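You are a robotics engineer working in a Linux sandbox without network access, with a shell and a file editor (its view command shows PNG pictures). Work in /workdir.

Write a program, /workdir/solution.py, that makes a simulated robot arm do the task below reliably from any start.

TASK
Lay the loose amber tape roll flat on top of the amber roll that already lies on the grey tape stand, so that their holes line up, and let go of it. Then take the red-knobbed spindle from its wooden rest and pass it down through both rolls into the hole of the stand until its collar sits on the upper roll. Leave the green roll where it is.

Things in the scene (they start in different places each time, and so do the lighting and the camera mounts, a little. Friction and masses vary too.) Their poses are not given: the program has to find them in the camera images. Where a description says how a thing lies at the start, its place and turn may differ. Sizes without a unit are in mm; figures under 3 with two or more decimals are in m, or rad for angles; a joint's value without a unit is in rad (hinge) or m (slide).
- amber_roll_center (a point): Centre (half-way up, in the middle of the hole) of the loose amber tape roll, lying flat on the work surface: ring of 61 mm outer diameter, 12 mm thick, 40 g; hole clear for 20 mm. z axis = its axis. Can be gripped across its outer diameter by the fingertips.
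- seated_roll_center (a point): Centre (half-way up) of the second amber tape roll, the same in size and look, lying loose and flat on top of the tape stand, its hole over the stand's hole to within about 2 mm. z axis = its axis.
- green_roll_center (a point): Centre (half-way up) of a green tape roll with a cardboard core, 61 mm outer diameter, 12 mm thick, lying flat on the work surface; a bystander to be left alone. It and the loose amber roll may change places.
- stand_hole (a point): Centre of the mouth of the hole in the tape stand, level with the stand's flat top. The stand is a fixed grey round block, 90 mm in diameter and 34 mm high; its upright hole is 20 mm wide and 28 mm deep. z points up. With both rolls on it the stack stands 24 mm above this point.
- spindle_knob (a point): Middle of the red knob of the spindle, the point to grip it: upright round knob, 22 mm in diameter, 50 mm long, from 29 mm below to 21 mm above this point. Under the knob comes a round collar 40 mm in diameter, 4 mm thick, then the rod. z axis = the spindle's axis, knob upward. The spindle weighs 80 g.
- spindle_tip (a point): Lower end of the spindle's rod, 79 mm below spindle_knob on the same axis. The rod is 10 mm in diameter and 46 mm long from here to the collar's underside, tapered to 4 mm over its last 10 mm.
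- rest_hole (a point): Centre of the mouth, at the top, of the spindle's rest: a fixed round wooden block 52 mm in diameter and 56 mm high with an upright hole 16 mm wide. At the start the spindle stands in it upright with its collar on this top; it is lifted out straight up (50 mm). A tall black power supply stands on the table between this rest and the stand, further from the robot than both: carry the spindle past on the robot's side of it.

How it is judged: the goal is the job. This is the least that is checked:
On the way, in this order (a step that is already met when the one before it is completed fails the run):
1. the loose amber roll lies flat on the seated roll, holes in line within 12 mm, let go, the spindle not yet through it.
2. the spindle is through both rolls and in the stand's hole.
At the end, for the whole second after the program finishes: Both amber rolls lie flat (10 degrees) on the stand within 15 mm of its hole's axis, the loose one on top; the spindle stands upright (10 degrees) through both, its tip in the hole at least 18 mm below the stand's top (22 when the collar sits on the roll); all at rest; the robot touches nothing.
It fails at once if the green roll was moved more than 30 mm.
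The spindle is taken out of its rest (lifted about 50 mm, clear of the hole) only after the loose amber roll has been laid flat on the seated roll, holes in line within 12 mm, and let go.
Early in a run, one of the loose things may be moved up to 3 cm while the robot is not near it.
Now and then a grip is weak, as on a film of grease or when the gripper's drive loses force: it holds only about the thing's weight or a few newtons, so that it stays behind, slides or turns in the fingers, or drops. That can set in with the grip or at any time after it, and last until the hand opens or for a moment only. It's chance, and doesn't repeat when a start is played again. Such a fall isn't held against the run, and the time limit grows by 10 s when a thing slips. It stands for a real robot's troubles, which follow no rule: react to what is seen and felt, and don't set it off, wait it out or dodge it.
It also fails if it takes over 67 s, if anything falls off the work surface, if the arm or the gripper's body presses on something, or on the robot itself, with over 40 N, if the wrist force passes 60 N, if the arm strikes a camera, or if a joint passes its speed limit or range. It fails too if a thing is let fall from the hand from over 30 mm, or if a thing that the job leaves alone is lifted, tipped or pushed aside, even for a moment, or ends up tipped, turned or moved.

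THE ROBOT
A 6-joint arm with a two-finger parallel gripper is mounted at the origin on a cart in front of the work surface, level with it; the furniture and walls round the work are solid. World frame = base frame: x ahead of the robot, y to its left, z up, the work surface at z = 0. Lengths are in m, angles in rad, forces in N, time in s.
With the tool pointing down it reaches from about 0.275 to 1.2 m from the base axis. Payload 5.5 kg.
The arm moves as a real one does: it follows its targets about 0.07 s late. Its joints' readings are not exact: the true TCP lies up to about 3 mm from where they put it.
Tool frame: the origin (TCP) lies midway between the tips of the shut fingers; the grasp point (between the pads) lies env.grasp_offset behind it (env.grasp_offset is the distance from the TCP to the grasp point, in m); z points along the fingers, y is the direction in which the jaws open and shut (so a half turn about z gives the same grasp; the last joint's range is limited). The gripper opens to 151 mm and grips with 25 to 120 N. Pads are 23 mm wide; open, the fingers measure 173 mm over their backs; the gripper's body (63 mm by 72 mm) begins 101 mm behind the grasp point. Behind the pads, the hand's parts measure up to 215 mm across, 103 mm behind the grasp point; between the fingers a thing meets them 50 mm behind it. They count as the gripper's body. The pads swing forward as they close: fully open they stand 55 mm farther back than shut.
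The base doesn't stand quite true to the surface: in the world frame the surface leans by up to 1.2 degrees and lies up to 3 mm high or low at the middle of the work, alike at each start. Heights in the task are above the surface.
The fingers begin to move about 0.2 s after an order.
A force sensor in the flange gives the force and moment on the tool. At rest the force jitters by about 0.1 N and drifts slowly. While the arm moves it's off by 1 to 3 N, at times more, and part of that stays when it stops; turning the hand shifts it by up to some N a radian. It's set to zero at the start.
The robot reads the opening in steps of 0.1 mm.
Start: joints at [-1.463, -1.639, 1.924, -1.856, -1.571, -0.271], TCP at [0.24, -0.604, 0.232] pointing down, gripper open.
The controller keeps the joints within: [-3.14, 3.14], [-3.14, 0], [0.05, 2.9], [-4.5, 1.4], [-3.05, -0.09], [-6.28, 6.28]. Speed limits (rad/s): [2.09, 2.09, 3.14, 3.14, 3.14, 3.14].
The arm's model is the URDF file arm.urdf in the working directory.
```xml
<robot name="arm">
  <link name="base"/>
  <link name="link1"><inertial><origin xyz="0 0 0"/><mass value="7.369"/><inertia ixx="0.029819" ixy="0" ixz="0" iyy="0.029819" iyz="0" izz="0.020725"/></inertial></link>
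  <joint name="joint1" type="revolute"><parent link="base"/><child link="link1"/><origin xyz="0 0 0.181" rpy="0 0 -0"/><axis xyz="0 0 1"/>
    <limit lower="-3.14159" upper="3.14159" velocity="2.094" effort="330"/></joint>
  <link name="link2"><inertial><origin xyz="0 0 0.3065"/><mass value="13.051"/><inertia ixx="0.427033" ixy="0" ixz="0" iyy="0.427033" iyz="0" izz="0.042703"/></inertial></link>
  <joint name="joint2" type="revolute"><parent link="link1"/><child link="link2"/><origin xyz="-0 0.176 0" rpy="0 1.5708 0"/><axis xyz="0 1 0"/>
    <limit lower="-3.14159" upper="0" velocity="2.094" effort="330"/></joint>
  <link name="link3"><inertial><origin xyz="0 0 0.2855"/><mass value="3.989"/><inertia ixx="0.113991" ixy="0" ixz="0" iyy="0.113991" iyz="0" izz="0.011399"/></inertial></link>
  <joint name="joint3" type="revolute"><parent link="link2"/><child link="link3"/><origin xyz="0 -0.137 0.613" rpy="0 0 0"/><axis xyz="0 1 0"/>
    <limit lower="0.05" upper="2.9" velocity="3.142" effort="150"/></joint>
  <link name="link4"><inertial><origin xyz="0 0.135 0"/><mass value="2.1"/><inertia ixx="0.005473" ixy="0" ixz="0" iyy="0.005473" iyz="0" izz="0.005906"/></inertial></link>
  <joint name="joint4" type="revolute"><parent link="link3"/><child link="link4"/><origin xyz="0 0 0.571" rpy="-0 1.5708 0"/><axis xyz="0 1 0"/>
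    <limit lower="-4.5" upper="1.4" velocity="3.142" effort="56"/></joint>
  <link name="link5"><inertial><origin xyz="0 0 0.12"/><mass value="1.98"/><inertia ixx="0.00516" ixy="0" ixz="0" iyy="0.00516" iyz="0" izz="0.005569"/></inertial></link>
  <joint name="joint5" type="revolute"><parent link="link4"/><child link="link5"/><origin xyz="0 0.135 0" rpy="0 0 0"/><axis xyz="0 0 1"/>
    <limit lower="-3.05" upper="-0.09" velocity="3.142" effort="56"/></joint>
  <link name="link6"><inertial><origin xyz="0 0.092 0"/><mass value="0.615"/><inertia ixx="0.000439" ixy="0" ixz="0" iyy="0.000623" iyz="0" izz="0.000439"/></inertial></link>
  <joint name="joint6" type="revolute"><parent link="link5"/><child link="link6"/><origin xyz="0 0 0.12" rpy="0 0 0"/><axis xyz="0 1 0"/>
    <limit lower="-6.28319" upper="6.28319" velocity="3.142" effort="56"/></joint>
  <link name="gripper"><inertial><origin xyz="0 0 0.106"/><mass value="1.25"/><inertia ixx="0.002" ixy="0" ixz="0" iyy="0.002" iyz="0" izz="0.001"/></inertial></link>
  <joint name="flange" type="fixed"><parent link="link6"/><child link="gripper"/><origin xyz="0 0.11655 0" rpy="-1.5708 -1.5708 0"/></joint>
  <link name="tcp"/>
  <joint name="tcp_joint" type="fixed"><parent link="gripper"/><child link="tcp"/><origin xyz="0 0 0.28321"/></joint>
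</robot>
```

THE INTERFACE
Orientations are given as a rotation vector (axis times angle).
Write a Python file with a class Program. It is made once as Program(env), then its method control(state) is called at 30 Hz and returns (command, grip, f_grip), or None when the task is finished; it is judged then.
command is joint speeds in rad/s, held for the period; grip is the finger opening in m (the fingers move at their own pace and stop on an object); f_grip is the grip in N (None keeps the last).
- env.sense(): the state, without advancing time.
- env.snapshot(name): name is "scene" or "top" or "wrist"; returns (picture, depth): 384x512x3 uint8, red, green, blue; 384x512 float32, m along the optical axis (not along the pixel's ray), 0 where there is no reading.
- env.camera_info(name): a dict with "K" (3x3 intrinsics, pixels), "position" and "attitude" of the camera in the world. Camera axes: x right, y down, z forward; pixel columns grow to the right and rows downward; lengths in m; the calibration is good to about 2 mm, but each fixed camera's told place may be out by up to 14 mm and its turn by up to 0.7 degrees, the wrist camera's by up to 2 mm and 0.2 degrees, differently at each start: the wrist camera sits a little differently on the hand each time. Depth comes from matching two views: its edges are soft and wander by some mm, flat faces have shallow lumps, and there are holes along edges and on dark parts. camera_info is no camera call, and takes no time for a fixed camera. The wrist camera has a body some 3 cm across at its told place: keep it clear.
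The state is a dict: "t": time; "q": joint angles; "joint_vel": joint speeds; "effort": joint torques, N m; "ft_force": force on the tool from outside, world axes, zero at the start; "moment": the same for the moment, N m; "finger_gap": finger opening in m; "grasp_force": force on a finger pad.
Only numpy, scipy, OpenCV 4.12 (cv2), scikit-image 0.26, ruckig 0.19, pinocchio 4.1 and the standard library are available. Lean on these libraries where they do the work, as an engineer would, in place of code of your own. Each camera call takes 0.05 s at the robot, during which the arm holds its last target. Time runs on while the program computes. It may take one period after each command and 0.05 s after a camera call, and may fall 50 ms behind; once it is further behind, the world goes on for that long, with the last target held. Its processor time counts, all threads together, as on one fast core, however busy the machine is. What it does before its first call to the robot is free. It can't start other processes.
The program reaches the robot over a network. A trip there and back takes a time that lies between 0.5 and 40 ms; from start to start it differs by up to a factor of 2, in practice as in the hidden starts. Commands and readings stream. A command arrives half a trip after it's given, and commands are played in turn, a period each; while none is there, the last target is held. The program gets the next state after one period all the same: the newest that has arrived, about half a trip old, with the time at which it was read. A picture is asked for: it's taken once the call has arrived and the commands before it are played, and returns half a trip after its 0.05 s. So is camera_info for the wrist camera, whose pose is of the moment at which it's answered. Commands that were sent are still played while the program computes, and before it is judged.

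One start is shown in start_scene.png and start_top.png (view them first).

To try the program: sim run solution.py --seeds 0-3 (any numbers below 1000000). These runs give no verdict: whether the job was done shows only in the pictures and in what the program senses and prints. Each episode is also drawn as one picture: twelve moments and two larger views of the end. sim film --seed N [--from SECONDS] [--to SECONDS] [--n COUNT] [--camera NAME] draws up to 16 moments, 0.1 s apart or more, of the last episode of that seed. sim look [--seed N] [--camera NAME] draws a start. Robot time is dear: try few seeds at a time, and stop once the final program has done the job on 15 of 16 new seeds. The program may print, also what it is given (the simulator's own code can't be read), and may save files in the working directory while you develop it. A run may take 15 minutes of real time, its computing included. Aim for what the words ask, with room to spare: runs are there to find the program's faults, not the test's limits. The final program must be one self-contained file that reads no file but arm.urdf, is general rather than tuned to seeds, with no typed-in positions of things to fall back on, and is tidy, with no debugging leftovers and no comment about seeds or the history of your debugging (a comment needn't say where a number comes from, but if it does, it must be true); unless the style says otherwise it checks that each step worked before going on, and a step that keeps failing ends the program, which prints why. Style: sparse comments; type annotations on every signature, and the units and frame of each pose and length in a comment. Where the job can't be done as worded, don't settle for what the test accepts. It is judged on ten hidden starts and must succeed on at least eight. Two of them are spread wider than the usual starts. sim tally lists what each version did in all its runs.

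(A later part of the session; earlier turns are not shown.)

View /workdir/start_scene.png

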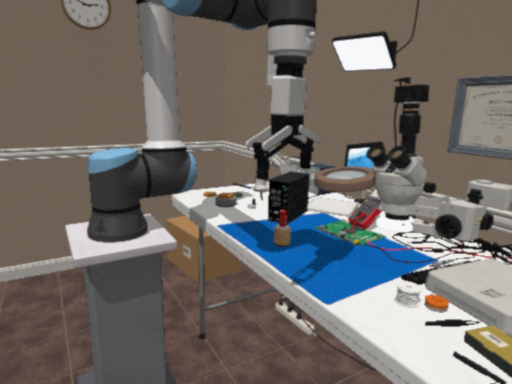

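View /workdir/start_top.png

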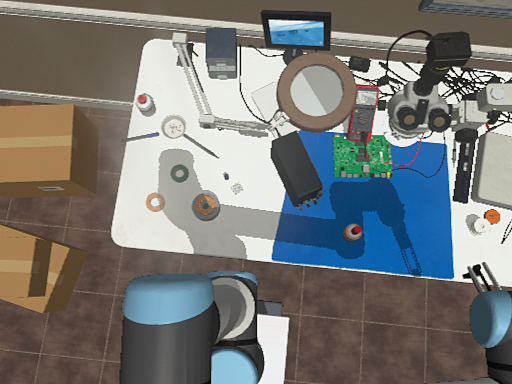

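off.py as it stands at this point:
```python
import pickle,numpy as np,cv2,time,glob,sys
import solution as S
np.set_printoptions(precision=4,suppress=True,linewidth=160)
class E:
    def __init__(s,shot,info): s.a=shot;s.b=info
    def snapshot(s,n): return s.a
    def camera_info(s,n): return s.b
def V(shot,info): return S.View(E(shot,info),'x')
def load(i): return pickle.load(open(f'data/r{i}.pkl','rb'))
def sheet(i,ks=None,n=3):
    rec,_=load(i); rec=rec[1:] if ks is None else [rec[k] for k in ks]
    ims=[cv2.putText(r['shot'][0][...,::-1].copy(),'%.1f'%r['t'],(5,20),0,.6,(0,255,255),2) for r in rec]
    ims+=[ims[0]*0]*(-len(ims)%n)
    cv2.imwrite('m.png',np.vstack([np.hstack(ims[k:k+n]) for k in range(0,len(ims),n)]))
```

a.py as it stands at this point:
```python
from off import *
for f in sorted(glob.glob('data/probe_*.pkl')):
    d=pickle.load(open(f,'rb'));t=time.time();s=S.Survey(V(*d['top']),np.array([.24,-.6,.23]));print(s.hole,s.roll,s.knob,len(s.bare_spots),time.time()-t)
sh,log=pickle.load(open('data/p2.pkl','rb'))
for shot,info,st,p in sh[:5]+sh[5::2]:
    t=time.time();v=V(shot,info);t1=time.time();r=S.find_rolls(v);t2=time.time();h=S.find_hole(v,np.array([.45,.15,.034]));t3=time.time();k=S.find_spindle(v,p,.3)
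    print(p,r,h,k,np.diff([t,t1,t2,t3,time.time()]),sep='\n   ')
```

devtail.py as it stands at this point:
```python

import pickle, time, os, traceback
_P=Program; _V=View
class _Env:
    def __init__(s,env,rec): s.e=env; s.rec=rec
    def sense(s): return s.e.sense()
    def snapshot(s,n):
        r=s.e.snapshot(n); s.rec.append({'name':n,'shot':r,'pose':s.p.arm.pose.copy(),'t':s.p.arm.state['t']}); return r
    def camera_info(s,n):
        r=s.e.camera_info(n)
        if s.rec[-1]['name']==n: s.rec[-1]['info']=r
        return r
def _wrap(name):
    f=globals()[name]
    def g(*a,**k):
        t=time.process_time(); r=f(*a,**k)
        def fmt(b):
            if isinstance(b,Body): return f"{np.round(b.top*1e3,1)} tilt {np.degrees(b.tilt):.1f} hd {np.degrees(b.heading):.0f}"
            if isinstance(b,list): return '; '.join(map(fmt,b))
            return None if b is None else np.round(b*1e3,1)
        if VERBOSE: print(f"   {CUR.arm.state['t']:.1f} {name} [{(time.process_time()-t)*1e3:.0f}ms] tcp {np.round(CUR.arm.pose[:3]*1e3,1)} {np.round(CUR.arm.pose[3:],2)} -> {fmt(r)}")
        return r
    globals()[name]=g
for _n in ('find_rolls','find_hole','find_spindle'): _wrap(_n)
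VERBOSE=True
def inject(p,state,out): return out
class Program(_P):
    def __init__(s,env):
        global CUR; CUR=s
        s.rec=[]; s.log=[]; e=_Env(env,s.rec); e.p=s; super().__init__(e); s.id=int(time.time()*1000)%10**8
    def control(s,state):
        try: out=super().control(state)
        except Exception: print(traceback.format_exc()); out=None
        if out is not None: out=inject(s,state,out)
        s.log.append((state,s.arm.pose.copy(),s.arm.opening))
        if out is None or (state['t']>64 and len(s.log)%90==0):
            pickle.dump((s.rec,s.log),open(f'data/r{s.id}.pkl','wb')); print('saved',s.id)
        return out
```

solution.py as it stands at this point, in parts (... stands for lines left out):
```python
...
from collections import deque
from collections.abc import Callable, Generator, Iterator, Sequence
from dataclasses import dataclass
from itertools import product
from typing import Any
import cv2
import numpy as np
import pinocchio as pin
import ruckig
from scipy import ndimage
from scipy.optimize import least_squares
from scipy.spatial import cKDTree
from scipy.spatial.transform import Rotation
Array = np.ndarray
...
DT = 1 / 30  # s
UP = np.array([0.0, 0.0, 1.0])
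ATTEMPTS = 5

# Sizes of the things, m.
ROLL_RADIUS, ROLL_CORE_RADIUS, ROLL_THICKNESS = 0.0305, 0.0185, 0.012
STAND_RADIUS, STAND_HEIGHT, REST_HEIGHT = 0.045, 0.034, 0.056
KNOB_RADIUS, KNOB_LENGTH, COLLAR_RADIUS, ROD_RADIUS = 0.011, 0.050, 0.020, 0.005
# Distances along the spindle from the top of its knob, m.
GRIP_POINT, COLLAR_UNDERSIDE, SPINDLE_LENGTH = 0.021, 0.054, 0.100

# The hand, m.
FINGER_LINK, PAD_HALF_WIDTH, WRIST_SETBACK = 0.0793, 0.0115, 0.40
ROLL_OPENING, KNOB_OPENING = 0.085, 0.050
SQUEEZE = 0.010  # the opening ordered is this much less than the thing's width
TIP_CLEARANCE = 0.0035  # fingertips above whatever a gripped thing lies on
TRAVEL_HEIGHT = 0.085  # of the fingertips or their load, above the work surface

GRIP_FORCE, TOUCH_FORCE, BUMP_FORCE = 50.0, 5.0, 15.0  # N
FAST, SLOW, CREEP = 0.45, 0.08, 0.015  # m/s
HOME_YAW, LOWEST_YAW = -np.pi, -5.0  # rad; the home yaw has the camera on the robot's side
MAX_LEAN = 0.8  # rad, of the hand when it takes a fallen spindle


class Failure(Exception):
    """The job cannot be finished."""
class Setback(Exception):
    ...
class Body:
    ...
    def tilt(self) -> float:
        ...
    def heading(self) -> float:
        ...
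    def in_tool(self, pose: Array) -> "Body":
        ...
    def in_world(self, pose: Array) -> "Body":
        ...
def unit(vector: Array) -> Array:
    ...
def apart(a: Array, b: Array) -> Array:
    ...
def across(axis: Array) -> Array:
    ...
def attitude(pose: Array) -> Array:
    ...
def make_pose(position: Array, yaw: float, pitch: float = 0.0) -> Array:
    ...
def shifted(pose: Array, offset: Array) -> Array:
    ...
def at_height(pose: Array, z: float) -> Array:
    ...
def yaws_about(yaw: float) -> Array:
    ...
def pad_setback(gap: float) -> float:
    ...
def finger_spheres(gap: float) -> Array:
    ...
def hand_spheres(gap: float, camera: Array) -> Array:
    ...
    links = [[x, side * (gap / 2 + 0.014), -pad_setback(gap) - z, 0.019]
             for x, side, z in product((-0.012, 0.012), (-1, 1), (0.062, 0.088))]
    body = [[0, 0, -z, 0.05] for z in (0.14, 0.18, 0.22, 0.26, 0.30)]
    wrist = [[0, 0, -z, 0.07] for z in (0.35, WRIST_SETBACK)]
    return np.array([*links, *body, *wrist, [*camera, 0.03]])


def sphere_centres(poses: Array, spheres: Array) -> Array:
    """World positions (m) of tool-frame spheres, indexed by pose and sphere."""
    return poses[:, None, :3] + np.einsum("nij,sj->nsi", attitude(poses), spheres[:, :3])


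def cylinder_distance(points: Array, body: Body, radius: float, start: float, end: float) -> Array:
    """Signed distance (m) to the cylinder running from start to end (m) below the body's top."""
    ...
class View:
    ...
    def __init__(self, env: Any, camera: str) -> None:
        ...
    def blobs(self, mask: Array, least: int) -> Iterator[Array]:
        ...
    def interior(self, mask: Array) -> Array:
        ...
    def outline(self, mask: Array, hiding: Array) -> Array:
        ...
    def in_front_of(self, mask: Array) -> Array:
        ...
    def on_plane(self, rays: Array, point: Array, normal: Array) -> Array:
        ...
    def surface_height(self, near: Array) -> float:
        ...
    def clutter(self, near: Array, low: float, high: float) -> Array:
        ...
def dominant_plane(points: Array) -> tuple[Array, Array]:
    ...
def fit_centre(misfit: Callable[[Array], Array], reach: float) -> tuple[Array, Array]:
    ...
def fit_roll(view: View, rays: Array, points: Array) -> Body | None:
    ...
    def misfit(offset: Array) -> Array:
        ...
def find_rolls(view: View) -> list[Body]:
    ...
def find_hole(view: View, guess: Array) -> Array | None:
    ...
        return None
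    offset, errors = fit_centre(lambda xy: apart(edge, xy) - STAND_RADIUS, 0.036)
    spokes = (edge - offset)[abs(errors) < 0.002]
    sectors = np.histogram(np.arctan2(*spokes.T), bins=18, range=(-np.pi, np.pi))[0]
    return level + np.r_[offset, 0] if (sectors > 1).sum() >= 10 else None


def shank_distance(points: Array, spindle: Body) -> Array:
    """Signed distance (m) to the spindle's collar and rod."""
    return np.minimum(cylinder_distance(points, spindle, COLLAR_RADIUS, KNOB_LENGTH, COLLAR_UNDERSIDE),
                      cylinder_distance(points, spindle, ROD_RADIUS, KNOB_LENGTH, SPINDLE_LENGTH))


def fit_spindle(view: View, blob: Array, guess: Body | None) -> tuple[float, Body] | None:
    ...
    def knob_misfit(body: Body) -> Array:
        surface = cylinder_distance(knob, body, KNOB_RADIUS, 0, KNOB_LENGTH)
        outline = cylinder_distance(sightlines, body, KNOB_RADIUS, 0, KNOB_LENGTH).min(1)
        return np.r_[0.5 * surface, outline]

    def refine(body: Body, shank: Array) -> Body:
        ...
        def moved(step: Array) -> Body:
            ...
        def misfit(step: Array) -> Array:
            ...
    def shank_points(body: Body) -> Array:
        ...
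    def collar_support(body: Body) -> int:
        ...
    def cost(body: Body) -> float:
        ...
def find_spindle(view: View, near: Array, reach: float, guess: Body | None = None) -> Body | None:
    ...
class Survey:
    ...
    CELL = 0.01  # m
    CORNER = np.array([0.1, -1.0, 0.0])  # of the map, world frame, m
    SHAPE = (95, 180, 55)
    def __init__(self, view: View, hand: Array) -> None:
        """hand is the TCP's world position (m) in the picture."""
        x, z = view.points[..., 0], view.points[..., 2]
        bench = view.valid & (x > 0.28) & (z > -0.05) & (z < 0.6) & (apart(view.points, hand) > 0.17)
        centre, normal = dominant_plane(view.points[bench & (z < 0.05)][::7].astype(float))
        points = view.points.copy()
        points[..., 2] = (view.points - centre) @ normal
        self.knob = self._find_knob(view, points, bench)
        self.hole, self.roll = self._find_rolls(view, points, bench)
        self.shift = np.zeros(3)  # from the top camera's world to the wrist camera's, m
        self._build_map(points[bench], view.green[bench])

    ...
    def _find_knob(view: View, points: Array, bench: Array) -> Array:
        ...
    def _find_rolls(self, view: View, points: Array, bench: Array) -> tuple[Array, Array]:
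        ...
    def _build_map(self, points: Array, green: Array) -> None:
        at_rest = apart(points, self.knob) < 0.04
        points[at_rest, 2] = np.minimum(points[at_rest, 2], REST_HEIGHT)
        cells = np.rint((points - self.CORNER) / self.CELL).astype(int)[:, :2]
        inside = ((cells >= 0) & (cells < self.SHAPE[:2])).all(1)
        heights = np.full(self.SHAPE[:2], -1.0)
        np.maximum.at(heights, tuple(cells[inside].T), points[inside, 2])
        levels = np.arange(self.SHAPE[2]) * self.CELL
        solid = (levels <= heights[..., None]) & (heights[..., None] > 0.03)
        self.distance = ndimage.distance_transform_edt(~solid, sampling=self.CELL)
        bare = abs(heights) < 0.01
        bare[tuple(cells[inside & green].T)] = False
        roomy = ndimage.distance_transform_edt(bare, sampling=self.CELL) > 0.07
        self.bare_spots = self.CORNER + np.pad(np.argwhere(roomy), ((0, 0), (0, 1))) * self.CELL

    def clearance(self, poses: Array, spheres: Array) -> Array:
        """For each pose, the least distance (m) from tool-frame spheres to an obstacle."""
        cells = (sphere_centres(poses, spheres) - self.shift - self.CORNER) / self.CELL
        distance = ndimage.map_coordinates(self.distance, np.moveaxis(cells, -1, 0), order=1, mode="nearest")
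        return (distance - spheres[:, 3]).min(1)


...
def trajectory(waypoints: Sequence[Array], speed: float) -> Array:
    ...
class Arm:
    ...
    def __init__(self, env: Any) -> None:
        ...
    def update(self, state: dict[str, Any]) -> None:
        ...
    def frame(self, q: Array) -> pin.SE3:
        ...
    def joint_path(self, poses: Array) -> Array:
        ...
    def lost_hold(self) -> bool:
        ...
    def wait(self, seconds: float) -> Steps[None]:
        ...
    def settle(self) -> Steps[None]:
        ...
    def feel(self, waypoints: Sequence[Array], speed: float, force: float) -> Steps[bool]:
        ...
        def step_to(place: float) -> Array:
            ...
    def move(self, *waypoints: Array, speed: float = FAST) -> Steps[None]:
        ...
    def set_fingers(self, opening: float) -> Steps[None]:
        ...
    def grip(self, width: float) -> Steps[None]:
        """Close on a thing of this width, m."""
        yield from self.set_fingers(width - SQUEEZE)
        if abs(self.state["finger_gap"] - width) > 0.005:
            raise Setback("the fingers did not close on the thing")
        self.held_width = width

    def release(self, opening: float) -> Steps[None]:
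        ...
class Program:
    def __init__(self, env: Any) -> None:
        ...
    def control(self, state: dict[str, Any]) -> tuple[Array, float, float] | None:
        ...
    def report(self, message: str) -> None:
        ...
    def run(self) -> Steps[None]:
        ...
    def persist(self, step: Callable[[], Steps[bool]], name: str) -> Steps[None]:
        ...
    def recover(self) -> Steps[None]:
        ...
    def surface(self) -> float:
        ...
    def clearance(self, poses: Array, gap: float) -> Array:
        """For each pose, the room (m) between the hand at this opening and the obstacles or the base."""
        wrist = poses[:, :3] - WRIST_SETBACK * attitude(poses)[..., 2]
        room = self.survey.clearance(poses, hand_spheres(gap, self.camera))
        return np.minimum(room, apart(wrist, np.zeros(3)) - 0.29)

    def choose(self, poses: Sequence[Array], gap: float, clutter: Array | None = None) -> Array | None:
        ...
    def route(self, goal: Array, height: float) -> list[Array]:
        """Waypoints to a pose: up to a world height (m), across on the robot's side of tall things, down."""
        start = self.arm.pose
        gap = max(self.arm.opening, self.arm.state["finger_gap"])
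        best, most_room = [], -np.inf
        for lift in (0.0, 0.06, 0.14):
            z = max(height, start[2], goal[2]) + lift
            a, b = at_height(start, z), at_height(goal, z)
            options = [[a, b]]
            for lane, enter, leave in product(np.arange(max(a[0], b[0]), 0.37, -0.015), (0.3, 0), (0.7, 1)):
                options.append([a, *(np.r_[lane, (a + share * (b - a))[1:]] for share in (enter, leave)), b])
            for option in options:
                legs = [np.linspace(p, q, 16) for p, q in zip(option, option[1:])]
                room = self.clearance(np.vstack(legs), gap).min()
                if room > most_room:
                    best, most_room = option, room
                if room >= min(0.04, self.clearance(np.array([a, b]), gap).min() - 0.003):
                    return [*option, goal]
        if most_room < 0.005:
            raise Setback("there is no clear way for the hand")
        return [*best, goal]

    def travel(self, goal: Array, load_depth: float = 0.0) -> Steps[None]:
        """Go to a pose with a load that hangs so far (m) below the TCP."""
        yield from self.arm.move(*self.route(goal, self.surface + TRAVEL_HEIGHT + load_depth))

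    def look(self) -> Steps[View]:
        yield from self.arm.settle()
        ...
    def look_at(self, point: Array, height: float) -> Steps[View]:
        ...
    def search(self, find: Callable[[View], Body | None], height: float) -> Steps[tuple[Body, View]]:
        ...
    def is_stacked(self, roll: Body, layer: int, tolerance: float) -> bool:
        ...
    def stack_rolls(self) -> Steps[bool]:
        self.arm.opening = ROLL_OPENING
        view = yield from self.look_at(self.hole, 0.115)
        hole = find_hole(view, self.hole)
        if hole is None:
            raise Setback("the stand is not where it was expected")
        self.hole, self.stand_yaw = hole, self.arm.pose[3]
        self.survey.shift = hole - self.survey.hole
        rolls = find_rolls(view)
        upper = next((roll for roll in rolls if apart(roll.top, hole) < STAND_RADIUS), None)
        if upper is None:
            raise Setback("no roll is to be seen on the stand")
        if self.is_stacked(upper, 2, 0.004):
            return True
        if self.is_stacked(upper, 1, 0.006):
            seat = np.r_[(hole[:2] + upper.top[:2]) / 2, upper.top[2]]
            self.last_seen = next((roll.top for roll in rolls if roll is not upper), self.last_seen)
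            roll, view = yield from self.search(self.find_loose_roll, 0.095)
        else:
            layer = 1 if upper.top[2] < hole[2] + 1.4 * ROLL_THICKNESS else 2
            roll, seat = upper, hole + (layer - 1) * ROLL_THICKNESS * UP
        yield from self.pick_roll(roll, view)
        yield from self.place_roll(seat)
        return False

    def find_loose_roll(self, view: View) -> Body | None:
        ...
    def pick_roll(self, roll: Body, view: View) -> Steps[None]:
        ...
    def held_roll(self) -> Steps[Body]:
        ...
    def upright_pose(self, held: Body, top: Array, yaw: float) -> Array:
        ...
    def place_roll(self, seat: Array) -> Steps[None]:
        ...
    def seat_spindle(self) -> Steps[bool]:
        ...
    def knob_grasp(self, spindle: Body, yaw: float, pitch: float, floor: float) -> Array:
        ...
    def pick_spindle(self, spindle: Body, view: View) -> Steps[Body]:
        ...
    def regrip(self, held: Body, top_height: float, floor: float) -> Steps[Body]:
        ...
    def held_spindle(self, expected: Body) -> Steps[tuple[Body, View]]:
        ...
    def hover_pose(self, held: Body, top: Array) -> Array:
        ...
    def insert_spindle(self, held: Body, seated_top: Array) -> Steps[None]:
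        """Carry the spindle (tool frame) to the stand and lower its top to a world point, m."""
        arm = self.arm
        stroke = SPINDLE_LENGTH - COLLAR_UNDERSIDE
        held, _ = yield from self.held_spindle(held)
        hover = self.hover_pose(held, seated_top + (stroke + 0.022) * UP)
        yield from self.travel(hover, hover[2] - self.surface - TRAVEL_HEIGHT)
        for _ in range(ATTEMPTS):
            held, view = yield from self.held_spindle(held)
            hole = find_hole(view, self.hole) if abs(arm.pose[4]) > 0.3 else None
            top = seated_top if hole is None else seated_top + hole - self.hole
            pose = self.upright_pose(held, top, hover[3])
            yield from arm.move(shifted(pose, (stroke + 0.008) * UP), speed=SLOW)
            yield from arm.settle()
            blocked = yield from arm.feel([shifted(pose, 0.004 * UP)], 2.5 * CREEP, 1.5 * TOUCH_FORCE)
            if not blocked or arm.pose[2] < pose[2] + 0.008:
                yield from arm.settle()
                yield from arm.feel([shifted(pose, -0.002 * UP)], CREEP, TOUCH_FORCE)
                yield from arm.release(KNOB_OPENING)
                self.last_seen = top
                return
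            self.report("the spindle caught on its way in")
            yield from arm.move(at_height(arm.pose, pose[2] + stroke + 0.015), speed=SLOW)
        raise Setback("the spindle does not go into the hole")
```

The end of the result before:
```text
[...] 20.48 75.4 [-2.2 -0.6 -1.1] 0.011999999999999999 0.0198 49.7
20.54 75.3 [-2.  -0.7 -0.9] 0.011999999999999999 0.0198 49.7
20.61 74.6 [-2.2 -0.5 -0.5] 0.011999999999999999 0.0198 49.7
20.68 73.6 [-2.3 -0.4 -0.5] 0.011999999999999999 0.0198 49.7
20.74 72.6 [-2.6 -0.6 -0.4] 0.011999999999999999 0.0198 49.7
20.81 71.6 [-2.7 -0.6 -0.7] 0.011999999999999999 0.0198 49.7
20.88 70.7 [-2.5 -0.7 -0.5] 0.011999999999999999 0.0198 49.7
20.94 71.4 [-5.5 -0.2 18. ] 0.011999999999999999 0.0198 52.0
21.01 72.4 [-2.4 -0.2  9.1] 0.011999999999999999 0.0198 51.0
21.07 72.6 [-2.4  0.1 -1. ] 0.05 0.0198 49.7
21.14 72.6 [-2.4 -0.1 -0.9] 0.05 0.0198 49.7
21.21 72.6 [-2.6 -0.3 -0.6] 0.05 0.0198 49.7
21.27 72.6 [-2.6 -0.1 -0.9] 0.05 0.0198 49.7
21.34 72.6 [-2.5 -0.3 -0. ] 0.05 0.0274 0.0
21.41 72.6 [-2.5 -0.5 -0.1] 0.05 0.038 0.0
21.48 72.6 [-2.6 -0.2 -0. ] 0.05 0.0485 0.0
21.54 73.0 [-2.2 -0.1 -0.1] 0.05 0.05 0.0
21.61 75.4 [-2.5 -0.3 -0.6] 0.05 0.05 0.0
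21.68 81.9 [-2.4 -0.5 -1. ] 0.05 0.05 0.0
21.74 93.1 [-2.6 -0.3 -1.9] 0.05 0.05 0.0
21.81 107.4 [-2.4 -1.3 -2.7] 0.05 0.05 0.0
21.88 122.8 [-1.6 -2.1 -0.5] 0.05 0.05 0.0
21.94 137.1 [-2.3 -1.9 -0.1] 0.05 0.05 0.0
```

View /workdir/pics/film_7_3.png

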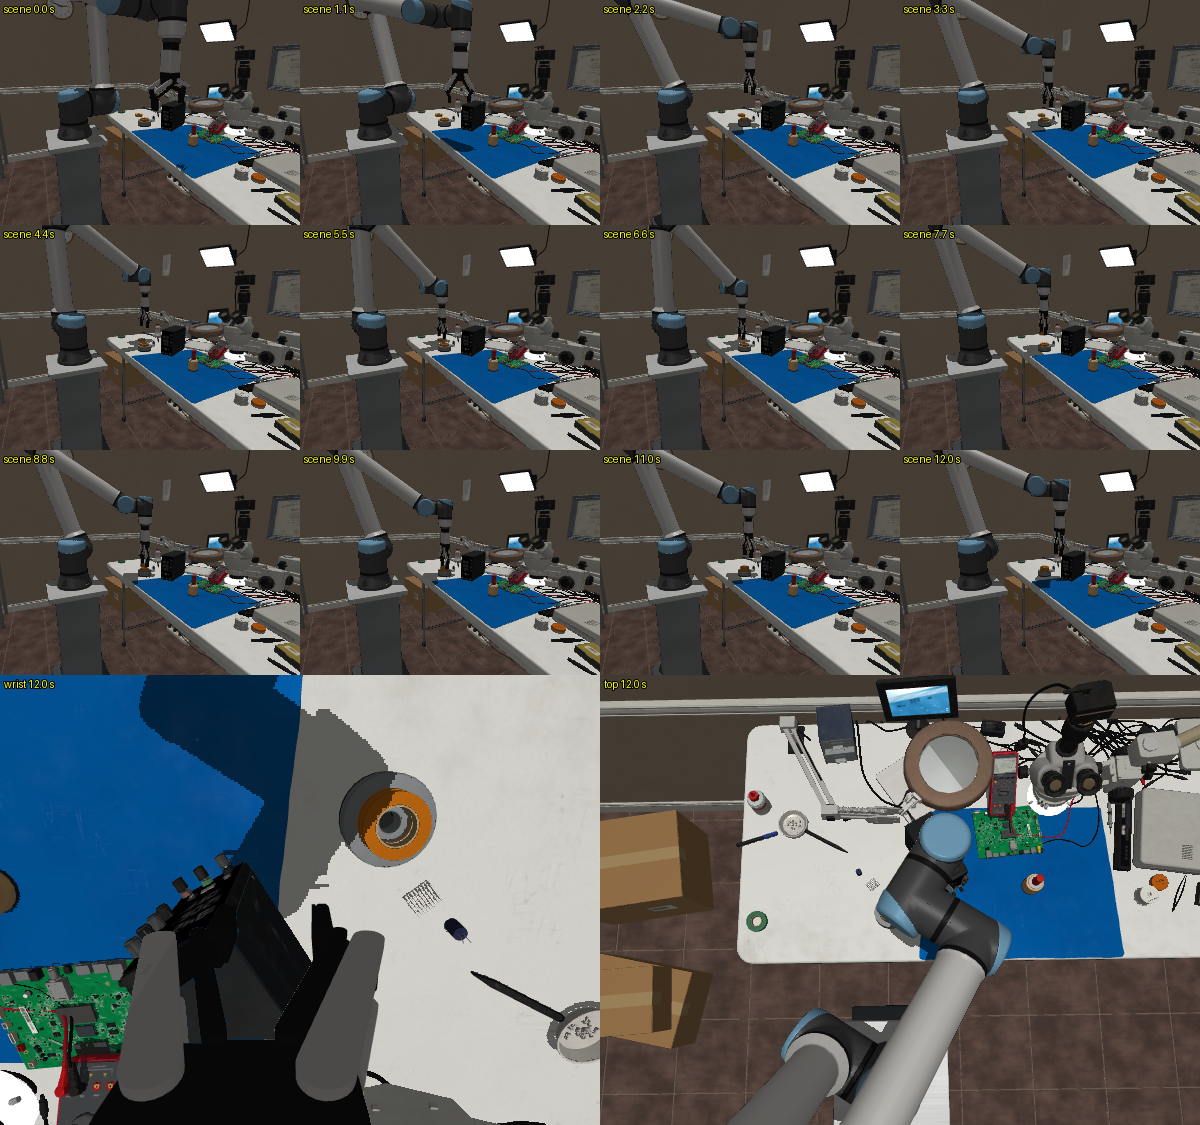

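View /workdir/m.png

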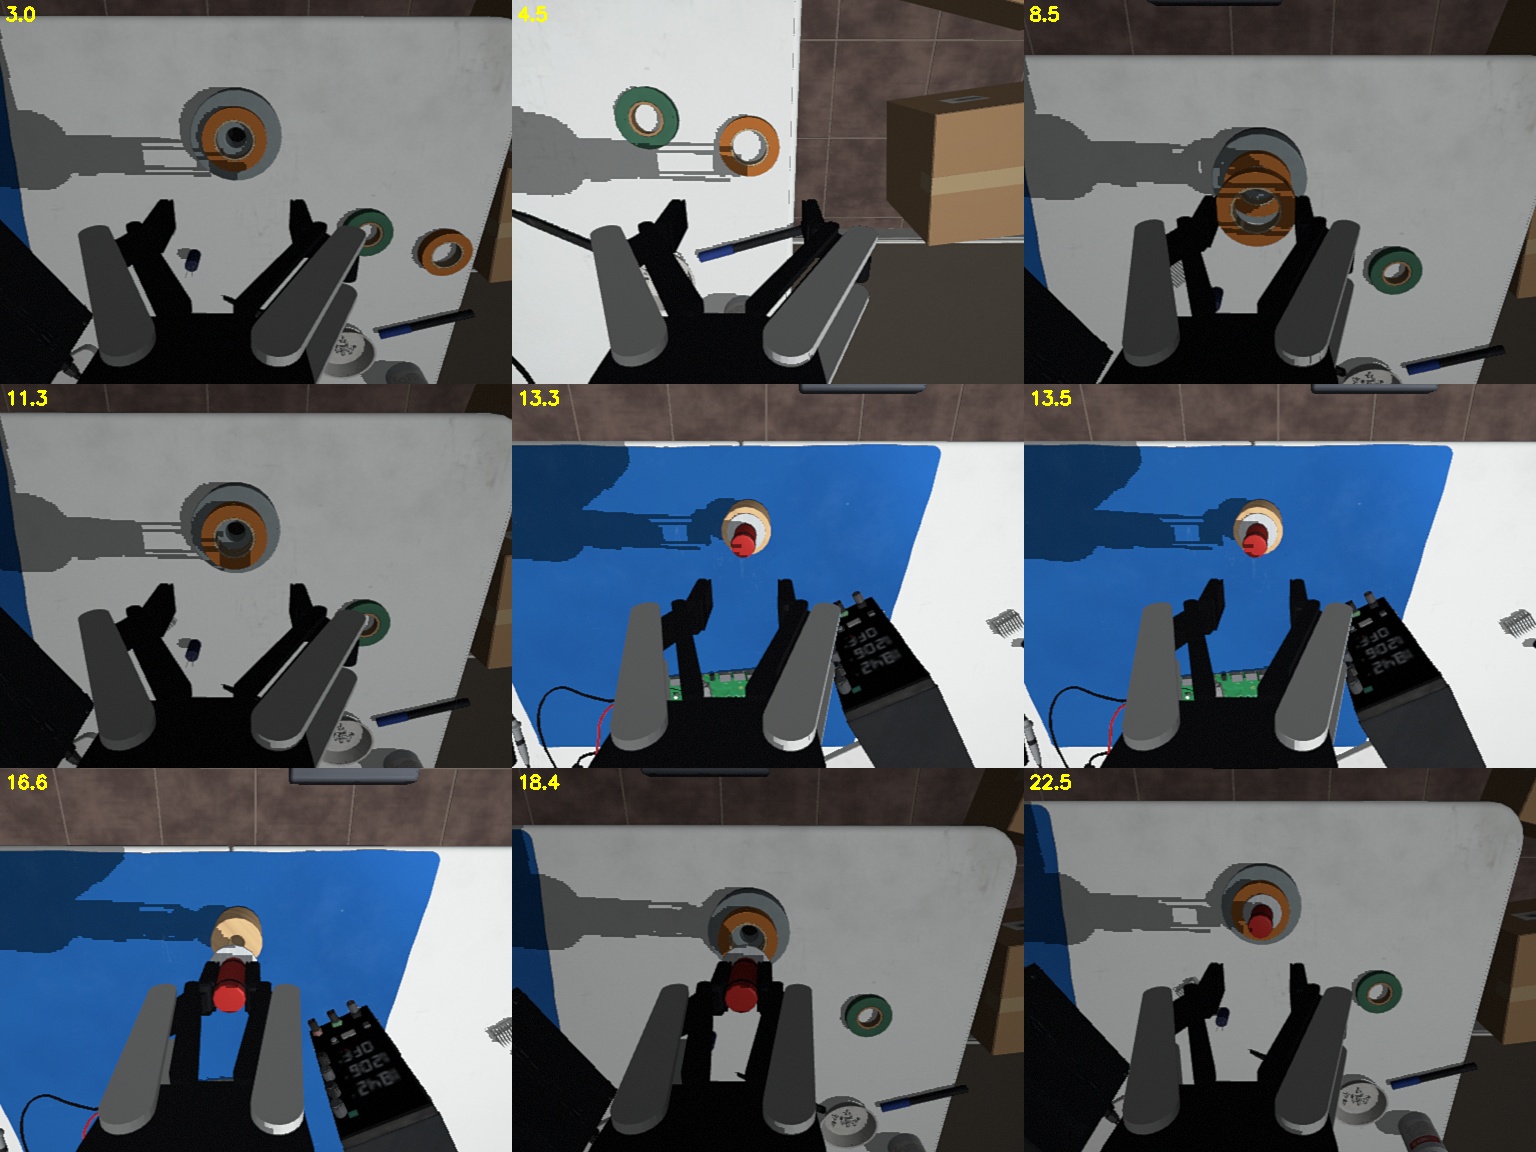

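```bash
cd /workdir; cat >> off.py <<'E'
def overlay(r,b,half=45,k=6):
    im=r['shot'][0][...,::-1];i=r['info'];Rm=S.Rotation.from_rotvec(i['attitude']).as_matrix()
    def pr(p): q=(p-i['position'])@Rm@i['K'].T; return q[...,:2]/q[...,2:]
    c=pr(b.top-.03*b.axis).astype(int);c=np.clip(c,half,[511-half,383-half]);o=c-half
    im=cv2.resize(im[o[1]:o[1]+2*half,o[0]:o[0]+2*half],None,fx=k,fy=k,interpolation=0)
    im=(255*(im/255.)**.6).astype('u1')
    B=S.across(b.axis);a=np.linspace(0,6.283,40);u=np.c_[np.cos(a),np.sin(a)]@B
    for d,rad in((0,.011),(.05,.011),(.05,.02),(.1,.002)):
        for p in (pr(b.top-d*b.axis+rad*u)-o+.5)*k: cv2.circle(im,tuple(map(int,p)),1,(0,255,0),-1)
    return im
E
cat > a.py <<'E'
from off import *
rec,_=load(25000774);ims=[];rows=[]
for r in rec[6:]:
    v=V(r['shot'],r['info']);b=S.find_spindle(v,r['pose'],.1);print(b)
    ims.append(overlay(r,b,40,5))
    P=v.points[v.valid];P=P[np.linalg.norm(P-b.top+[0,0,.03],axis=1)<.06]-b.top;P=P[abs(P[:,1])<.005]
    a=np.zeros((400,400,3),'u1');cv2.rectangle(a,(200-55,50),(255,300),(0,120,0));cv2.rectangle(a,(100,300),(300,320),(0,120,0))
    for p in P: cv2.circle(a,(int(200+p[0]*5000),int(50-p[2]*5000)),1,(255,255,255))
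    rows.append(a)
cv2.imwrite('m.png',np.vstack([np.hstack(ims),np.hstack(rows)]))
E
python a.py
```

View /workdir/m.png

```text
Body(top=array([ 0.4041, -0.2981,  0.1166]), axis=array([-0.0406,  0.0136,  0.9991]))
Body(top=array([ 0.4041, -0.2981,  0.1761]), axis=array([-0.0336, -0.0085,  0.9994]))
Body(top=array([0.4247, 0.1492, 0.1825]), axis=array([-0.0361, -0.01  ,  0.9993]))
Body(top=array([0.4257, 0.1504, 0.1153]), axis=array([-0.0079,  0.0354,  0.9993]))
```

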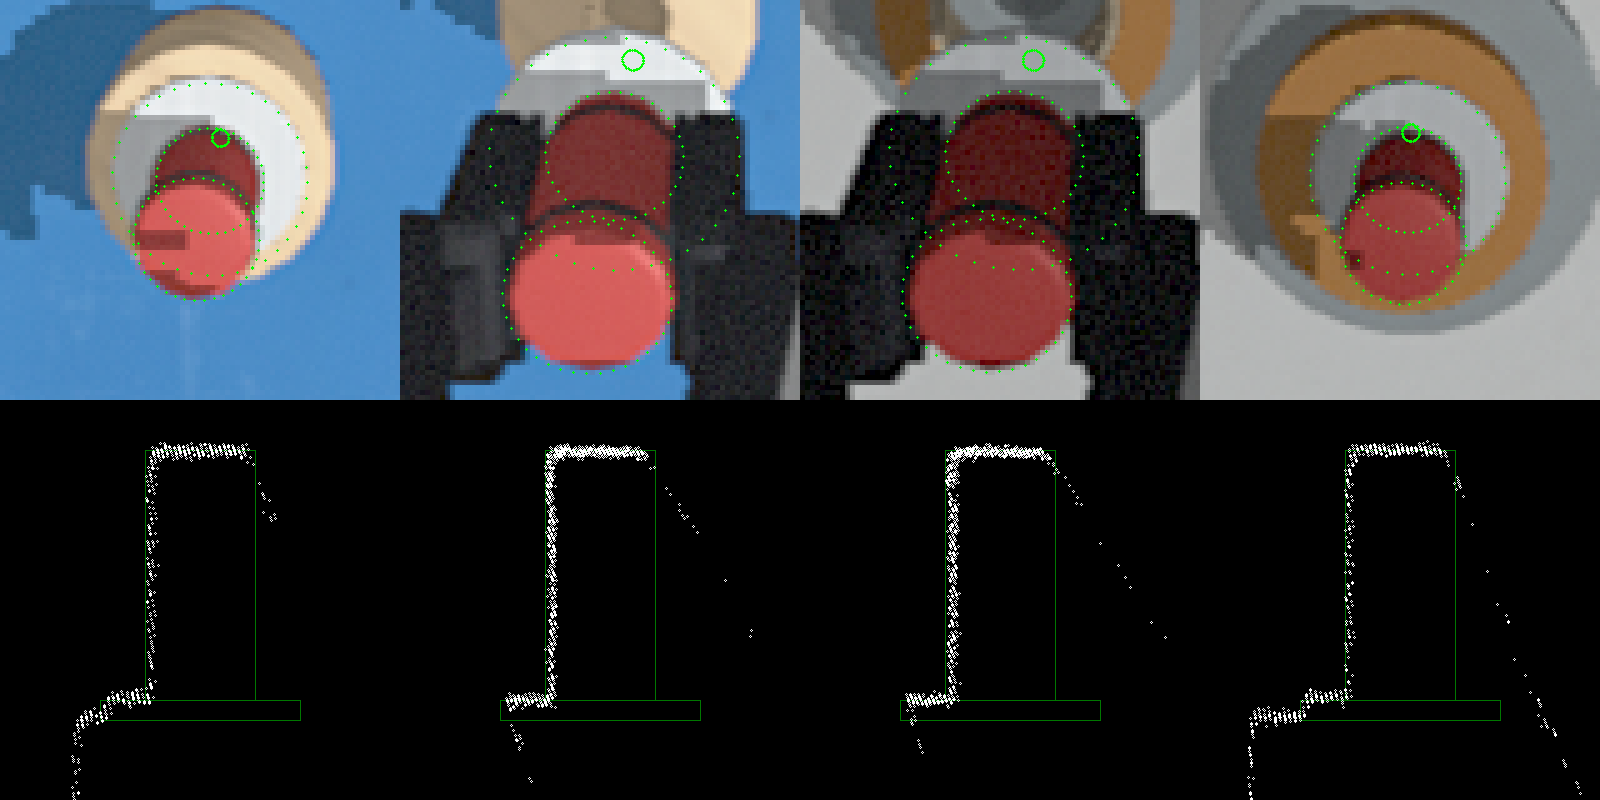

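```bash
cd /workdir; python - <<'E'
s=open('solution.py').read()
def rep(a,b,n=1):
    global s
    assert s.count(a)==n,(a,s.count(a)); s=s.replace(a,b)
rep('''def shank_distance(''','''def knob_distance(points: Array, spindle: Body) -> Array:
    """Signed distance (m) to the knob as it looks: a little under size, its rim rounded."""
    return cylinder_distance(points, spindle, KNOB_SEEN_RADIUS - KNOB_ROUNDING, KNOB_ROUNDING,
                             KNOB_LENGTH) - KNOB_ROUNDING


def shank_distance(''')
rep('''        surface = cylinder_distance(knob, body, KNOB_RADIUS, 0, KNOB_LENGTH)
        outline = cylinder_distance(sightlines, body, KNOB_RADIUS, 0, KNOB_LENGTH).min(1)
        return np.r_[0.5 * surface, outline]
''','''        return np.r_[0.5 * knob_distance(knob, body), knob_distance(sightlines, body).min(1)]
''')
rep('''# Distances along''','''KNOB_SEEN_RADIUS, KNOB_ROUNDING = 0.0105, 0.002
# Distances along''')
rep("SQUEEZE = 0.010","SQUEEZE = 0.012")
rep("FAST, SLOW, CREEP = 0.45, 0.08, 0.015","FAST, SLOW, PROBE, CREEP = 0.45, 0.08, 0.018, 0.010")
rep("2 * CREEP","PROBE"); rep("2.5 * CREEP, 1.5 * TOUCH_FORCE","PROBE, TOUCH_FORCE")
rep('''        if abs(self.state["finger_gap"] - width) > 0.005:''','''        if not -0.6 * SQUEEZE < self.state["finger_gap"] - width < 0.004:''')
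rep('''        solid = (levels <= heights[..., None]) & (heights[..., None] > 0.03)
        self.distance = ndimage.distance_transform_edt(~solid, sampling=self.CELL)
''','''        self.to_any, self.to_tall = (
            ndimage.distance_transform_edt((levels > heights[..., None]) | (heights[..., None] < least), self.CELL)
            for least in (0.03, TRAVEL_HEIGHT - 0.01))
''')
rep('''spheres: Array) -> Array:
        """For each pose, the least distance (m) from tool-frame spheres to an obstacle."""''','''spheres: Array, field: Array) -> Array:
        """For each pose, the least distance (m) from tool-frame spheres to the obstacles of a field."""''')
rep("map_coordinates(self.distance,","map_coordinates(field,")
rep('''        room = self.survey.clearance(poses, hand_spheres(gap, self.camera))
        return np.minimum(room, apart(wrist, np.zeros(3)) - 0.29)
''','''        return np.min([self.survey.clearance(poses, hand_spheres(gap, self.camera), self.survey.to_any),
                       self.survey.clearance(poses, finger_spheres(gap), self.survey.to_tall) - 0.005,
                       apart(wrist, np.zeros(3)) - 0.27], axis=0)
''')
a=s.index("        best, most_room = [], -np.inf"); b=s.index("    def travel(")
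s=s[:a]+'''        best, most_room = [], 0.005
        for lift in (0.0, 0.06, 0.14):
            z = max(height, start[2], goal[2]) + lift
            a, b = at_height(start, z), at_height(goal, z)
            end_room = self.clearance(np.array([a, b]), gap)
            options = [[a, b]]
            for lane, (enter, leave) in product(np.arange(max(a[0], b[0]), NEAREST_LANE, -0.015),
                                                product((0.3, 0.15, 0), (0.7, 0.85, 1))):
                options.append([a, *(np.r_[lane, (a + share * (b - a))[1:]] for share in (enter, leave)), b])
            for option in options:
                poses = np.vstack([np.linspace(p, q, 20) for p, q in zip(option, option[1:])])
                room = self.clearance(poses, gap)
                by_ends = np.minimum(end_room[0] + 0.3 * apart(poses, a), end_room[1] + 0.3 * apart(poses, b))
                if room.min() > 0.005 and (room >= np.minimum(by_ends - 0.003, 0.045)).all():
                    return [*option, goal]
                if room.min() > most_room:
                    best, most_room = option, room.min()
        if not best:
            raise Setback("there is no clear way for the hand")
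        return [*best, goal]

'''+s[b:]
rep("\nGRIP_FORCE,","NEAREST_LANE = 0.38  # world x; detours with a load go no nearer to the robot than this\n\nGRIP_FORCE,")
open('solution.py','w').write(s)
E
python a.py; cat > b.py <<'E'
from off import *
# offline: routes for the probe surveys
for f in sorted(glob.glob('data/probe_*.pkl')):
    d=pickle.load(open(f,'rb'));s=S.Survey(V(*d['top']),np.array([.24,-.6,.23]))
    class En:
        def sense(s): return d['state']
    p=S.Program(En());p.survey=s;p.camera=np.array([.098,.017,-.223]);p.hole=s.hole
    for a,b,g in ((p.arm.pose,S.make_pose(np.r_[s.hole[:2]+[.025,0],.115],-np.pi),.15),(S.make_pose(np.r_[s.hole[:2]+[.025,0],.115],-np.pi),S.make_pose(np.r_[s.knob[:2]+[.025,0],.155],-np.pi),.085),(S.make_pose(np.r_[s.knob[:2],.13],-np.pi),S.make_pose(np.r_[s.hole[:2],.135],-np.pi),.02)):
        p.arm.pose=a;p.arm.opening=g;p.arm.state=dict(d['state'],finger_gap=g);t=time.time();r=p.route(b,.085);t=time.time()-t
        T=S.trajectory([a,*r],.45);print(np.round(np.array(r)[:-1,:3],3).tolist(),round(p.clearance(T,g).min(),3),len(T)/30,round(t,3))
E
python b.py
```

```text
Body(top=array([ 0.4043, -0.2986,  0.1166]), axis=array([-0.0244,  0.007 ,  0.9997]))
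Body(top=array([ 0.4044, -0.2978,  0.1761]), axis=array([-0.0213, -0.0029,  0.9998]))
Body(top=array([0.4253, 0.1496, 0.182 ]), axis=array([-0.0274,  0.0073,  0.9996]))
Body(top=array([0.426 , 0.1499, 0.1151]), axis=array([0.0026, 0.0181, 0.9998]))
[[0.24, -0.604, 0.232], [0.511, 0.183, 0.232]] 0.104 2.8666666666666667 0.002
[[0.511, 0.183, 0.155], [0.421, -0.004, 0.155], [0.421, -0.252, 0.155], [0.467, -0.439, 0.155]] 0.056 2.8333333333333335 0.029
[[0.442, -0.439, 0.135], [0.426, -0.252, 0.135], [0.426, -0.004, 0.135], [0.486, 0.183, 0.135]] 0.047 2.6666666666666665 0.019
[[0.24, -0.604, 0.232], [0.461, 0.148, 0.232]] 0.131 2.7666666666666666 0.001
[[0.461, 0.148, 0.155], [0.437, -0.296, 0.155]] 0.046 1.8666666666666667 0.001
[[0.412, -0.296, 0.135], [0.436, 0.148, 0.135]] 0.066 1.7 0.001
[[0.24, -0.604, 0.232], [0.48, -0.013, 0.232]] 0.043 2.433333333333333 0.002
[[0.48, -0.013, 0.155], [0.436, -0.075, 0.155], [0.436, -0.301, 0.155], [0.556, -0.424, 0.155]] 0.048 2.3 0.04
[[0.531, -0.424, 0.135], [0.426, -0.301, 0.135], [0.426, -0.136, 0.135], [0.455, -0.013, 0.135]] 0.05 2.2333333333333334 0.032
[[0.24, -0.604, 0.232], [0.447, 0.069, 0.232]] 0.125 2.6 0.001
[[0.447, 0.069, 0.155], [0.405, -0.228, 0.155]] 0.068 1.5333333333333334 0.001
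[[0.38, -0.228, 0.135], [0.422, 0.069, 0.135]] 0.089 1.3666666666666667 0.001
```

```bash
cd /workdir; python - <<'E'
s=open('solution.py').read()
def rep(a,b,n=1):
    global s
    assert s.count(a)==n,(a,s.count(a)); s=s.replace(a,b)
rep('''        self._build_map(points[bench]''','''        self.doubt = 0.02  # m, until the shift is known
        self._build_map(points[bench]''')
rep("return (distance - spheres[:, 3]).min(1)","return (distance - spheres[:, 3]).min(1) - self.doubt")
rep("self.survey.shift = hole - self.survey.hole","self.survey.shift, self.survey.doubt = hole - self.survey.hole, 0.0")
open('solution.py','w').write(s)
E
sed -i 's/^VERBOSE=True/VERBOSE=True; np.set_printoptions(suppress=True)/' devtail.py
cat solution.py devtail.py > dev.py; sim run dev.py --seeds 3-6
```

```text
seed 3: ran (26.73 s, 0.45 s of it while the program computed)
  peaks (forces smoothed over 0.04 s; joint_speed as a share of its limit): {'wrist_N': 14.02, 'joint_speed': 0.79}
  printed:
       2.8 find_hole [8ms] tcp [480.1 -13.3 115. ] [-3.14  0.  ] -> [455.    0.4  37.1]
       2.8 find_rolls [20ms] tcp [480.1 -13.3 115. ] [-3.14  0.  ] -> [454.6  -1.3  49.6] tilt 0.6 hd 65; [543.  223.9  12.2] tilt 0.7 hd 71
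       4.3 find_rolls [8ms] tcp [568.  223.9  98.1] [-3.14  0.  ] -> [543.1 222.7  13.7] tilt 0.7 hd 82
       8.3 find_rolls [16ms] tcp [454.8  -0.5  88.1] [-3.14  0.  ] -> [454.   -0.8 102. ] tilt 0.8 hd 70; [455.3  -1.8  49.6] tilt 1.1 hd 74
       11.2 find_hole [8ms] tcp [480.    0.4 118.1] [-3.14  0.  ] -> [455.    0.4  37.1]
       11.2 find_rolls [8ms] tcp [480.    0.4 118.1] [-3.14  0.  ] -> [455.6   0.2  62. ] tilt 0.8 hd 67
     11.2 s: stacking the rolls: done
       13.8 find_spindle [43ms] tcp [ 556.2 -410.1  158.1] [-3.14  0.  ] -> [ 532.4 -415.9  117.1] tilt 1.2 hd 142
       14.1 find_spindle [43ms] tcp [ 556.2 -410.1  158.1] [-3.14  0.  ] -> [ 532.4 -415.7  116.9] tilt 1.7 hd 140
       17.2 find_spindle [16ms] tcp [ 532.4 -415.7  132.9] [-3.14  0.  ] -> [ 532.5 -415.4  176.8] tilt 0.7 hd 150
       19.6 find_spindle [12ms] tcp [454.8   0.1 139.2] [-3.14  0.  ] -> [454.7   0.4 182.9] tilt 0.9 hd 161
       25.3 find_spindle [40ms] tcp [480.    0.4 158.1] [-3.14  0.  ] -> [455.1   0.4 115.8] tilt 1.1 hd 131
     25.3 s: seating the spindle: done
    saved 25103406
seed 4: ran (26.97 s, 0.33 s of it while the program computed)
  peaks (forces smoothed over 0.04 s; joint_speed as a share of its limit): {'wrist_N': 13.6, 'joint_speed': 0.79}
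  printed:
       2.8 find_hole [8ms] tcp [486.    1.9 115. ] [-3.14  0.  ] -> [469.2  -0.2  34.5]
       2.8 find_rolls [8ms] tcp [486.    1.9 115. ] [-3.14  0.  ] -> [469.5  -0.4  47. ] tilt 0.8 hd 59
       4.7 find_rolls [8ms] tcp [544.1 420.3  95.5] [-3.14  0.  ] -> [541.4 408.   10.1] tilt 0.6 hd 57
       4.9 find_rolls [8ms] tcp [544.1 420.3  95.5] [-3.14  0.  ] -> [541.3 408.    9.9] tilt 0.7 hd 70
       9.3 find_rolls [16ms] tcp [469.3  -0.3  85.5] [-3.14  0.  ] -> [469.    0.1  99.6] tilt 0.6 hd 81; [470.   -2.1  46.9] tilt 0.4 hd 53
       12.2 find_hole [8ms] tcp [494.2  -0.2 115.5] [-3.14  0.  ] -> [469.2  -0.2  34.4]
       12.2 find_rolls [8ms] tcp [494.2  -0.2 115.5] [-3.14  0.  ] -> [469.4  -0.1  59.3] tilt 0.7 hd 74
     12.2 s: stacking the rolls: done
       14.5 find_spindle [36ms] tcp [ 442.7 -306.2  155.4] [-3.14  0.  ] -> [ 423.4 -308.5  113.2] tilt 2.7 hd 154
       14.7 find_spindle [36ms] tcp [ 442.7 -306.2  155.4] [-3.14  0.  ] -> [ 423.4 -308.6  113.7] tilt 1.8 hd 155
       17.8 find_spindle [15ms] tcp [ 423.4 -308.6  129.7] [-3.14  0.  ] -> [ 423.3 -308.5  173.6] tilt 1.5 hd 138
       19.9 find_spindle [16ms] tcp [469.3  -0.3 136.5] [-3.14  0.  ] -> [469.4  -0.  180.2] tilt 1.2 hd 156
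       25.5 find_spindle [36ms] tcp [494.2  -0.2 155.4] [-3.14  0.  ] -> [469.5   0.1 113.5] tilt 1.5 hd 153
     25.5 s: seating the spindle: done
    saved 25103232
seed 5: ran (25.95 s, 0.22 s of it while the program computed)
  peaks (forces smoothed over 0.04 s; joint_speed as a share of its limit): {'wrist_N': 15.22, 'joint_speed': 0.76}
  printed:
       3.1 find_hole [12ms] tcp [451.5 160.4 115. ] [-3.14  0.  ] -> [423.8 162.1  34.5]
       3.1 find_rolls [16ms] tcp [451.5 160.4 115. ] [-3.14  0.  ] -> [423.5 162.5  47. ] tilt 0.5 hd 62; [369.6 305.7  11.9] tilt 0.4 hd 60
       4.4 find_rolls [12ms] tcp [394.6 305.7  95.5] [-3.14  0.  ] -> [422.8 160.9  47.3] tilt 0.9 hd 62; [369.  305.   12.3] tilt 0.5 hd 63
       8.2 find_rolls [16ms] tcp [423.7 162.3  85.5] [-3.14  0.  ] -> [423.5 162.6  99.2] tilt 0.6 hd 72; [424.  162.1  46.8] tilt 0.4 hd 42
       11.2 find_hole [8ms] tcp [448.8 162.1 115.5] [-3.14  0.  ] -> [423.8 162.1  34.3]
       11.2 find_rolls [8ms] tcp [448.8 162.1 115.5] [-3.14  0.  ] -> [424.1 163.1  59.2] tilt 0.6 hd 53
     11.2 s: stacking the rolls: done
       13.7 find_spindle [35ms] tcp [ 442.7 -290.5  155.3] [-3.14  0.  ] -> [ 423.6 -292.2  114.4] tilt 1.4 hd 171
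       13.9 find_spindle [40ms] tcp [ 442.7 -290.5  155.3] [-3.14  0.  ] -> [ 423.4 -292.1  114.1] tilt 2.1 hd 163
       17.0 find_spindle [19ms] tcp [ 423.4 -292.1  130.1] [-3.14  0.  ] -> [ 423.4 -291.6  174.2] tilt 1.0 hd -159
       18.9 find_spindle [19ms] tcp [423.8 161.6 136.3] [-3.14  0.  ] -> [423.6 162.2 180.3] tilt 1.3 hd 167
       24.5 find_spindle [31ms] tcp [448.8 162.1 155.3] [-3.14  0.  ] -> [424.  162.5 113.3] tilt 0.4 hd 135
     24.5 s: seating the spindle: done
    saved 25103414
seed 6: ran (43.53 s, 0.19 s of it while the program computed)
  peaks (forces smoothed over 0.04 s; joint_speed as a share of its limit): {'wrist_N': 32.04, 'joint_speed': 0.76}
  printed:
       3.1 find_hole [8ms] tcp [456.5 141.9 115. ] [-3.14  0.  ] -> [431.3 148.7  36.9]
       3.1 find_rolls [16ms] tcp [456.5 141.9 115. ] [-3.14  0.  ] -> [433.2 147.4  49.4] tilt 0.8 hd 70; [453.5 261.3  13.9] tilt 0.7 hd 64
       4.3 find_rolls [16ms] tcp [478.5 261.3  97.9] [-3.14  0.  ] -> [433.6 147.1  50.1] tilt 0.8 hd 68; [454.  262.5  14.6] tilt 0.6 hd 93
      7.0 s: stacking the rolls: the hand met something on its way
       9.9 find_hole [4ms] tcp [456.3 148.7 117.9] [-3.14  0.  ] -> [431.3 148.7  36.9]
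       9.9 find_rolls [16ms] tcp [456.3 148.7 117.9] [-3.14  0.  ] -> [433.1 147.3  49.3] tilt 0.7 hd 66; [453.8 263.4  13.8] tilt 0.7 hd 53
       11.1 find_rolls [16ms] tcp [478.8 263.4  97.9] [-3.14  0.  ] -> [433.5 147.1  50.1] tilt 0.9 hd 77; [454.1 262.9  14.6] tilt 0.9 hd 74
     13.8 s: stacking the rolls: the hand met something on its way
       16.7 find_hole [4ms] tcp [456.3 148.7 117.9] [-3.14  0.  ] -> [431.3 148.7  36.9]
       16.7 find_rolls [16ms] tcp [456.3 148.7 117.9] [-3.14  0.  ] -> [433.1 147.3  49.3] tilt 0.9 hd 70; [453.9 263.7  13.9] tilt 0.8 hd 60
       17.9 find_rolls [16ms] tcp [478.9 263.7  97.9] [-3.14  0.  ] -> [433.5 147.1  50.1] tilt 0.9 hd 69; [454.4 263.6  14.6] tilt 0.8 hd 84
     20.6 s: stacking the rolls: the hand met something on its way
       23.5 find_hole [4ms] tcp [456.3 148.7 117.9] [-3.14  0.  ] -> [431.3 148.7  36.9]
       23.5 find_rolls [12ms] tcp [456.3 148.7 117.9] [-3.14  0.  ] -> [433.1 147.3  49.3] tilt 0.8 hd 67; [454.2 264.5  13.8] tilt 0.7 hd 76
       24.7 find_rolls [16ms] tcp [479.2 264.5  97.9] [-3.14  0.  ] -> [433.6 147.1  50.1] tilt 1.0 hd 61; [454.5 264.1  14.6] tilt 1.0 hd 80
     27.4 s: stacking the rolls: the hand met something on its way
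       30.3 find_hole [8ms] tcp [456.3 148.7 117.9] [-3.14  0.  ] -> [431.3 148.7  36.8]
       30.3 find_rolls [16ms] tcp [456.3 148.7 117.9] [-3.14  0.  ] -> [433.1 147.3  49.3] tilt 0.6 hd 59; [454.4 265.   13.7] tilt 0.8 hd 54
       31.5 find_rolls [16ms] tcp [479.4 265.   97.8] [-3.14  0.  ] -> [433.6 147.2  50.1] tilt 0.8 hd 71; [454.9 264.7  14.6] tilt 0.8 hd 87
     34.2 s: stacking the rolls: the hand met something on its way
       37.1 find_hole [7ms] tcp [456.3 148.7 117.8] [-3.14  0.  ] -> [431.3 148.7  36.9]
       37.1 find_rolls [16ms] tcp [456.3 148.7 117.8] [-3.14  0.  ] -> [433.1 147.4  49.3] tilt 0.7 hd 67; [454.8 265.6  13.8] tilt 0.9 hd 40
       38.2 find_rolls [12ms] tcp [479.8 265.6  97.9] [-3.14  0.  ] -> [433.6 147.2  50.1] tilt 0.9 hd 64; [455.  265.2  14.5] tilt 0.8 hd 72
     41.0 s: stacking the rolls: the hand met something on its way
     42.2 s: giving up: stacking the rolls keeps failing
    saved 25103333
seed 3 drawn, picture: /workdir/pics/film_11_3.png
seed 4 drawn, picture: /workdir/pics/film_11_4.png
seed 5 drawn, picture: /workdir/pics/film_11_5.png
seed 6 drawn, picture: /workdir/pics/film_11_6.png
4 run
```

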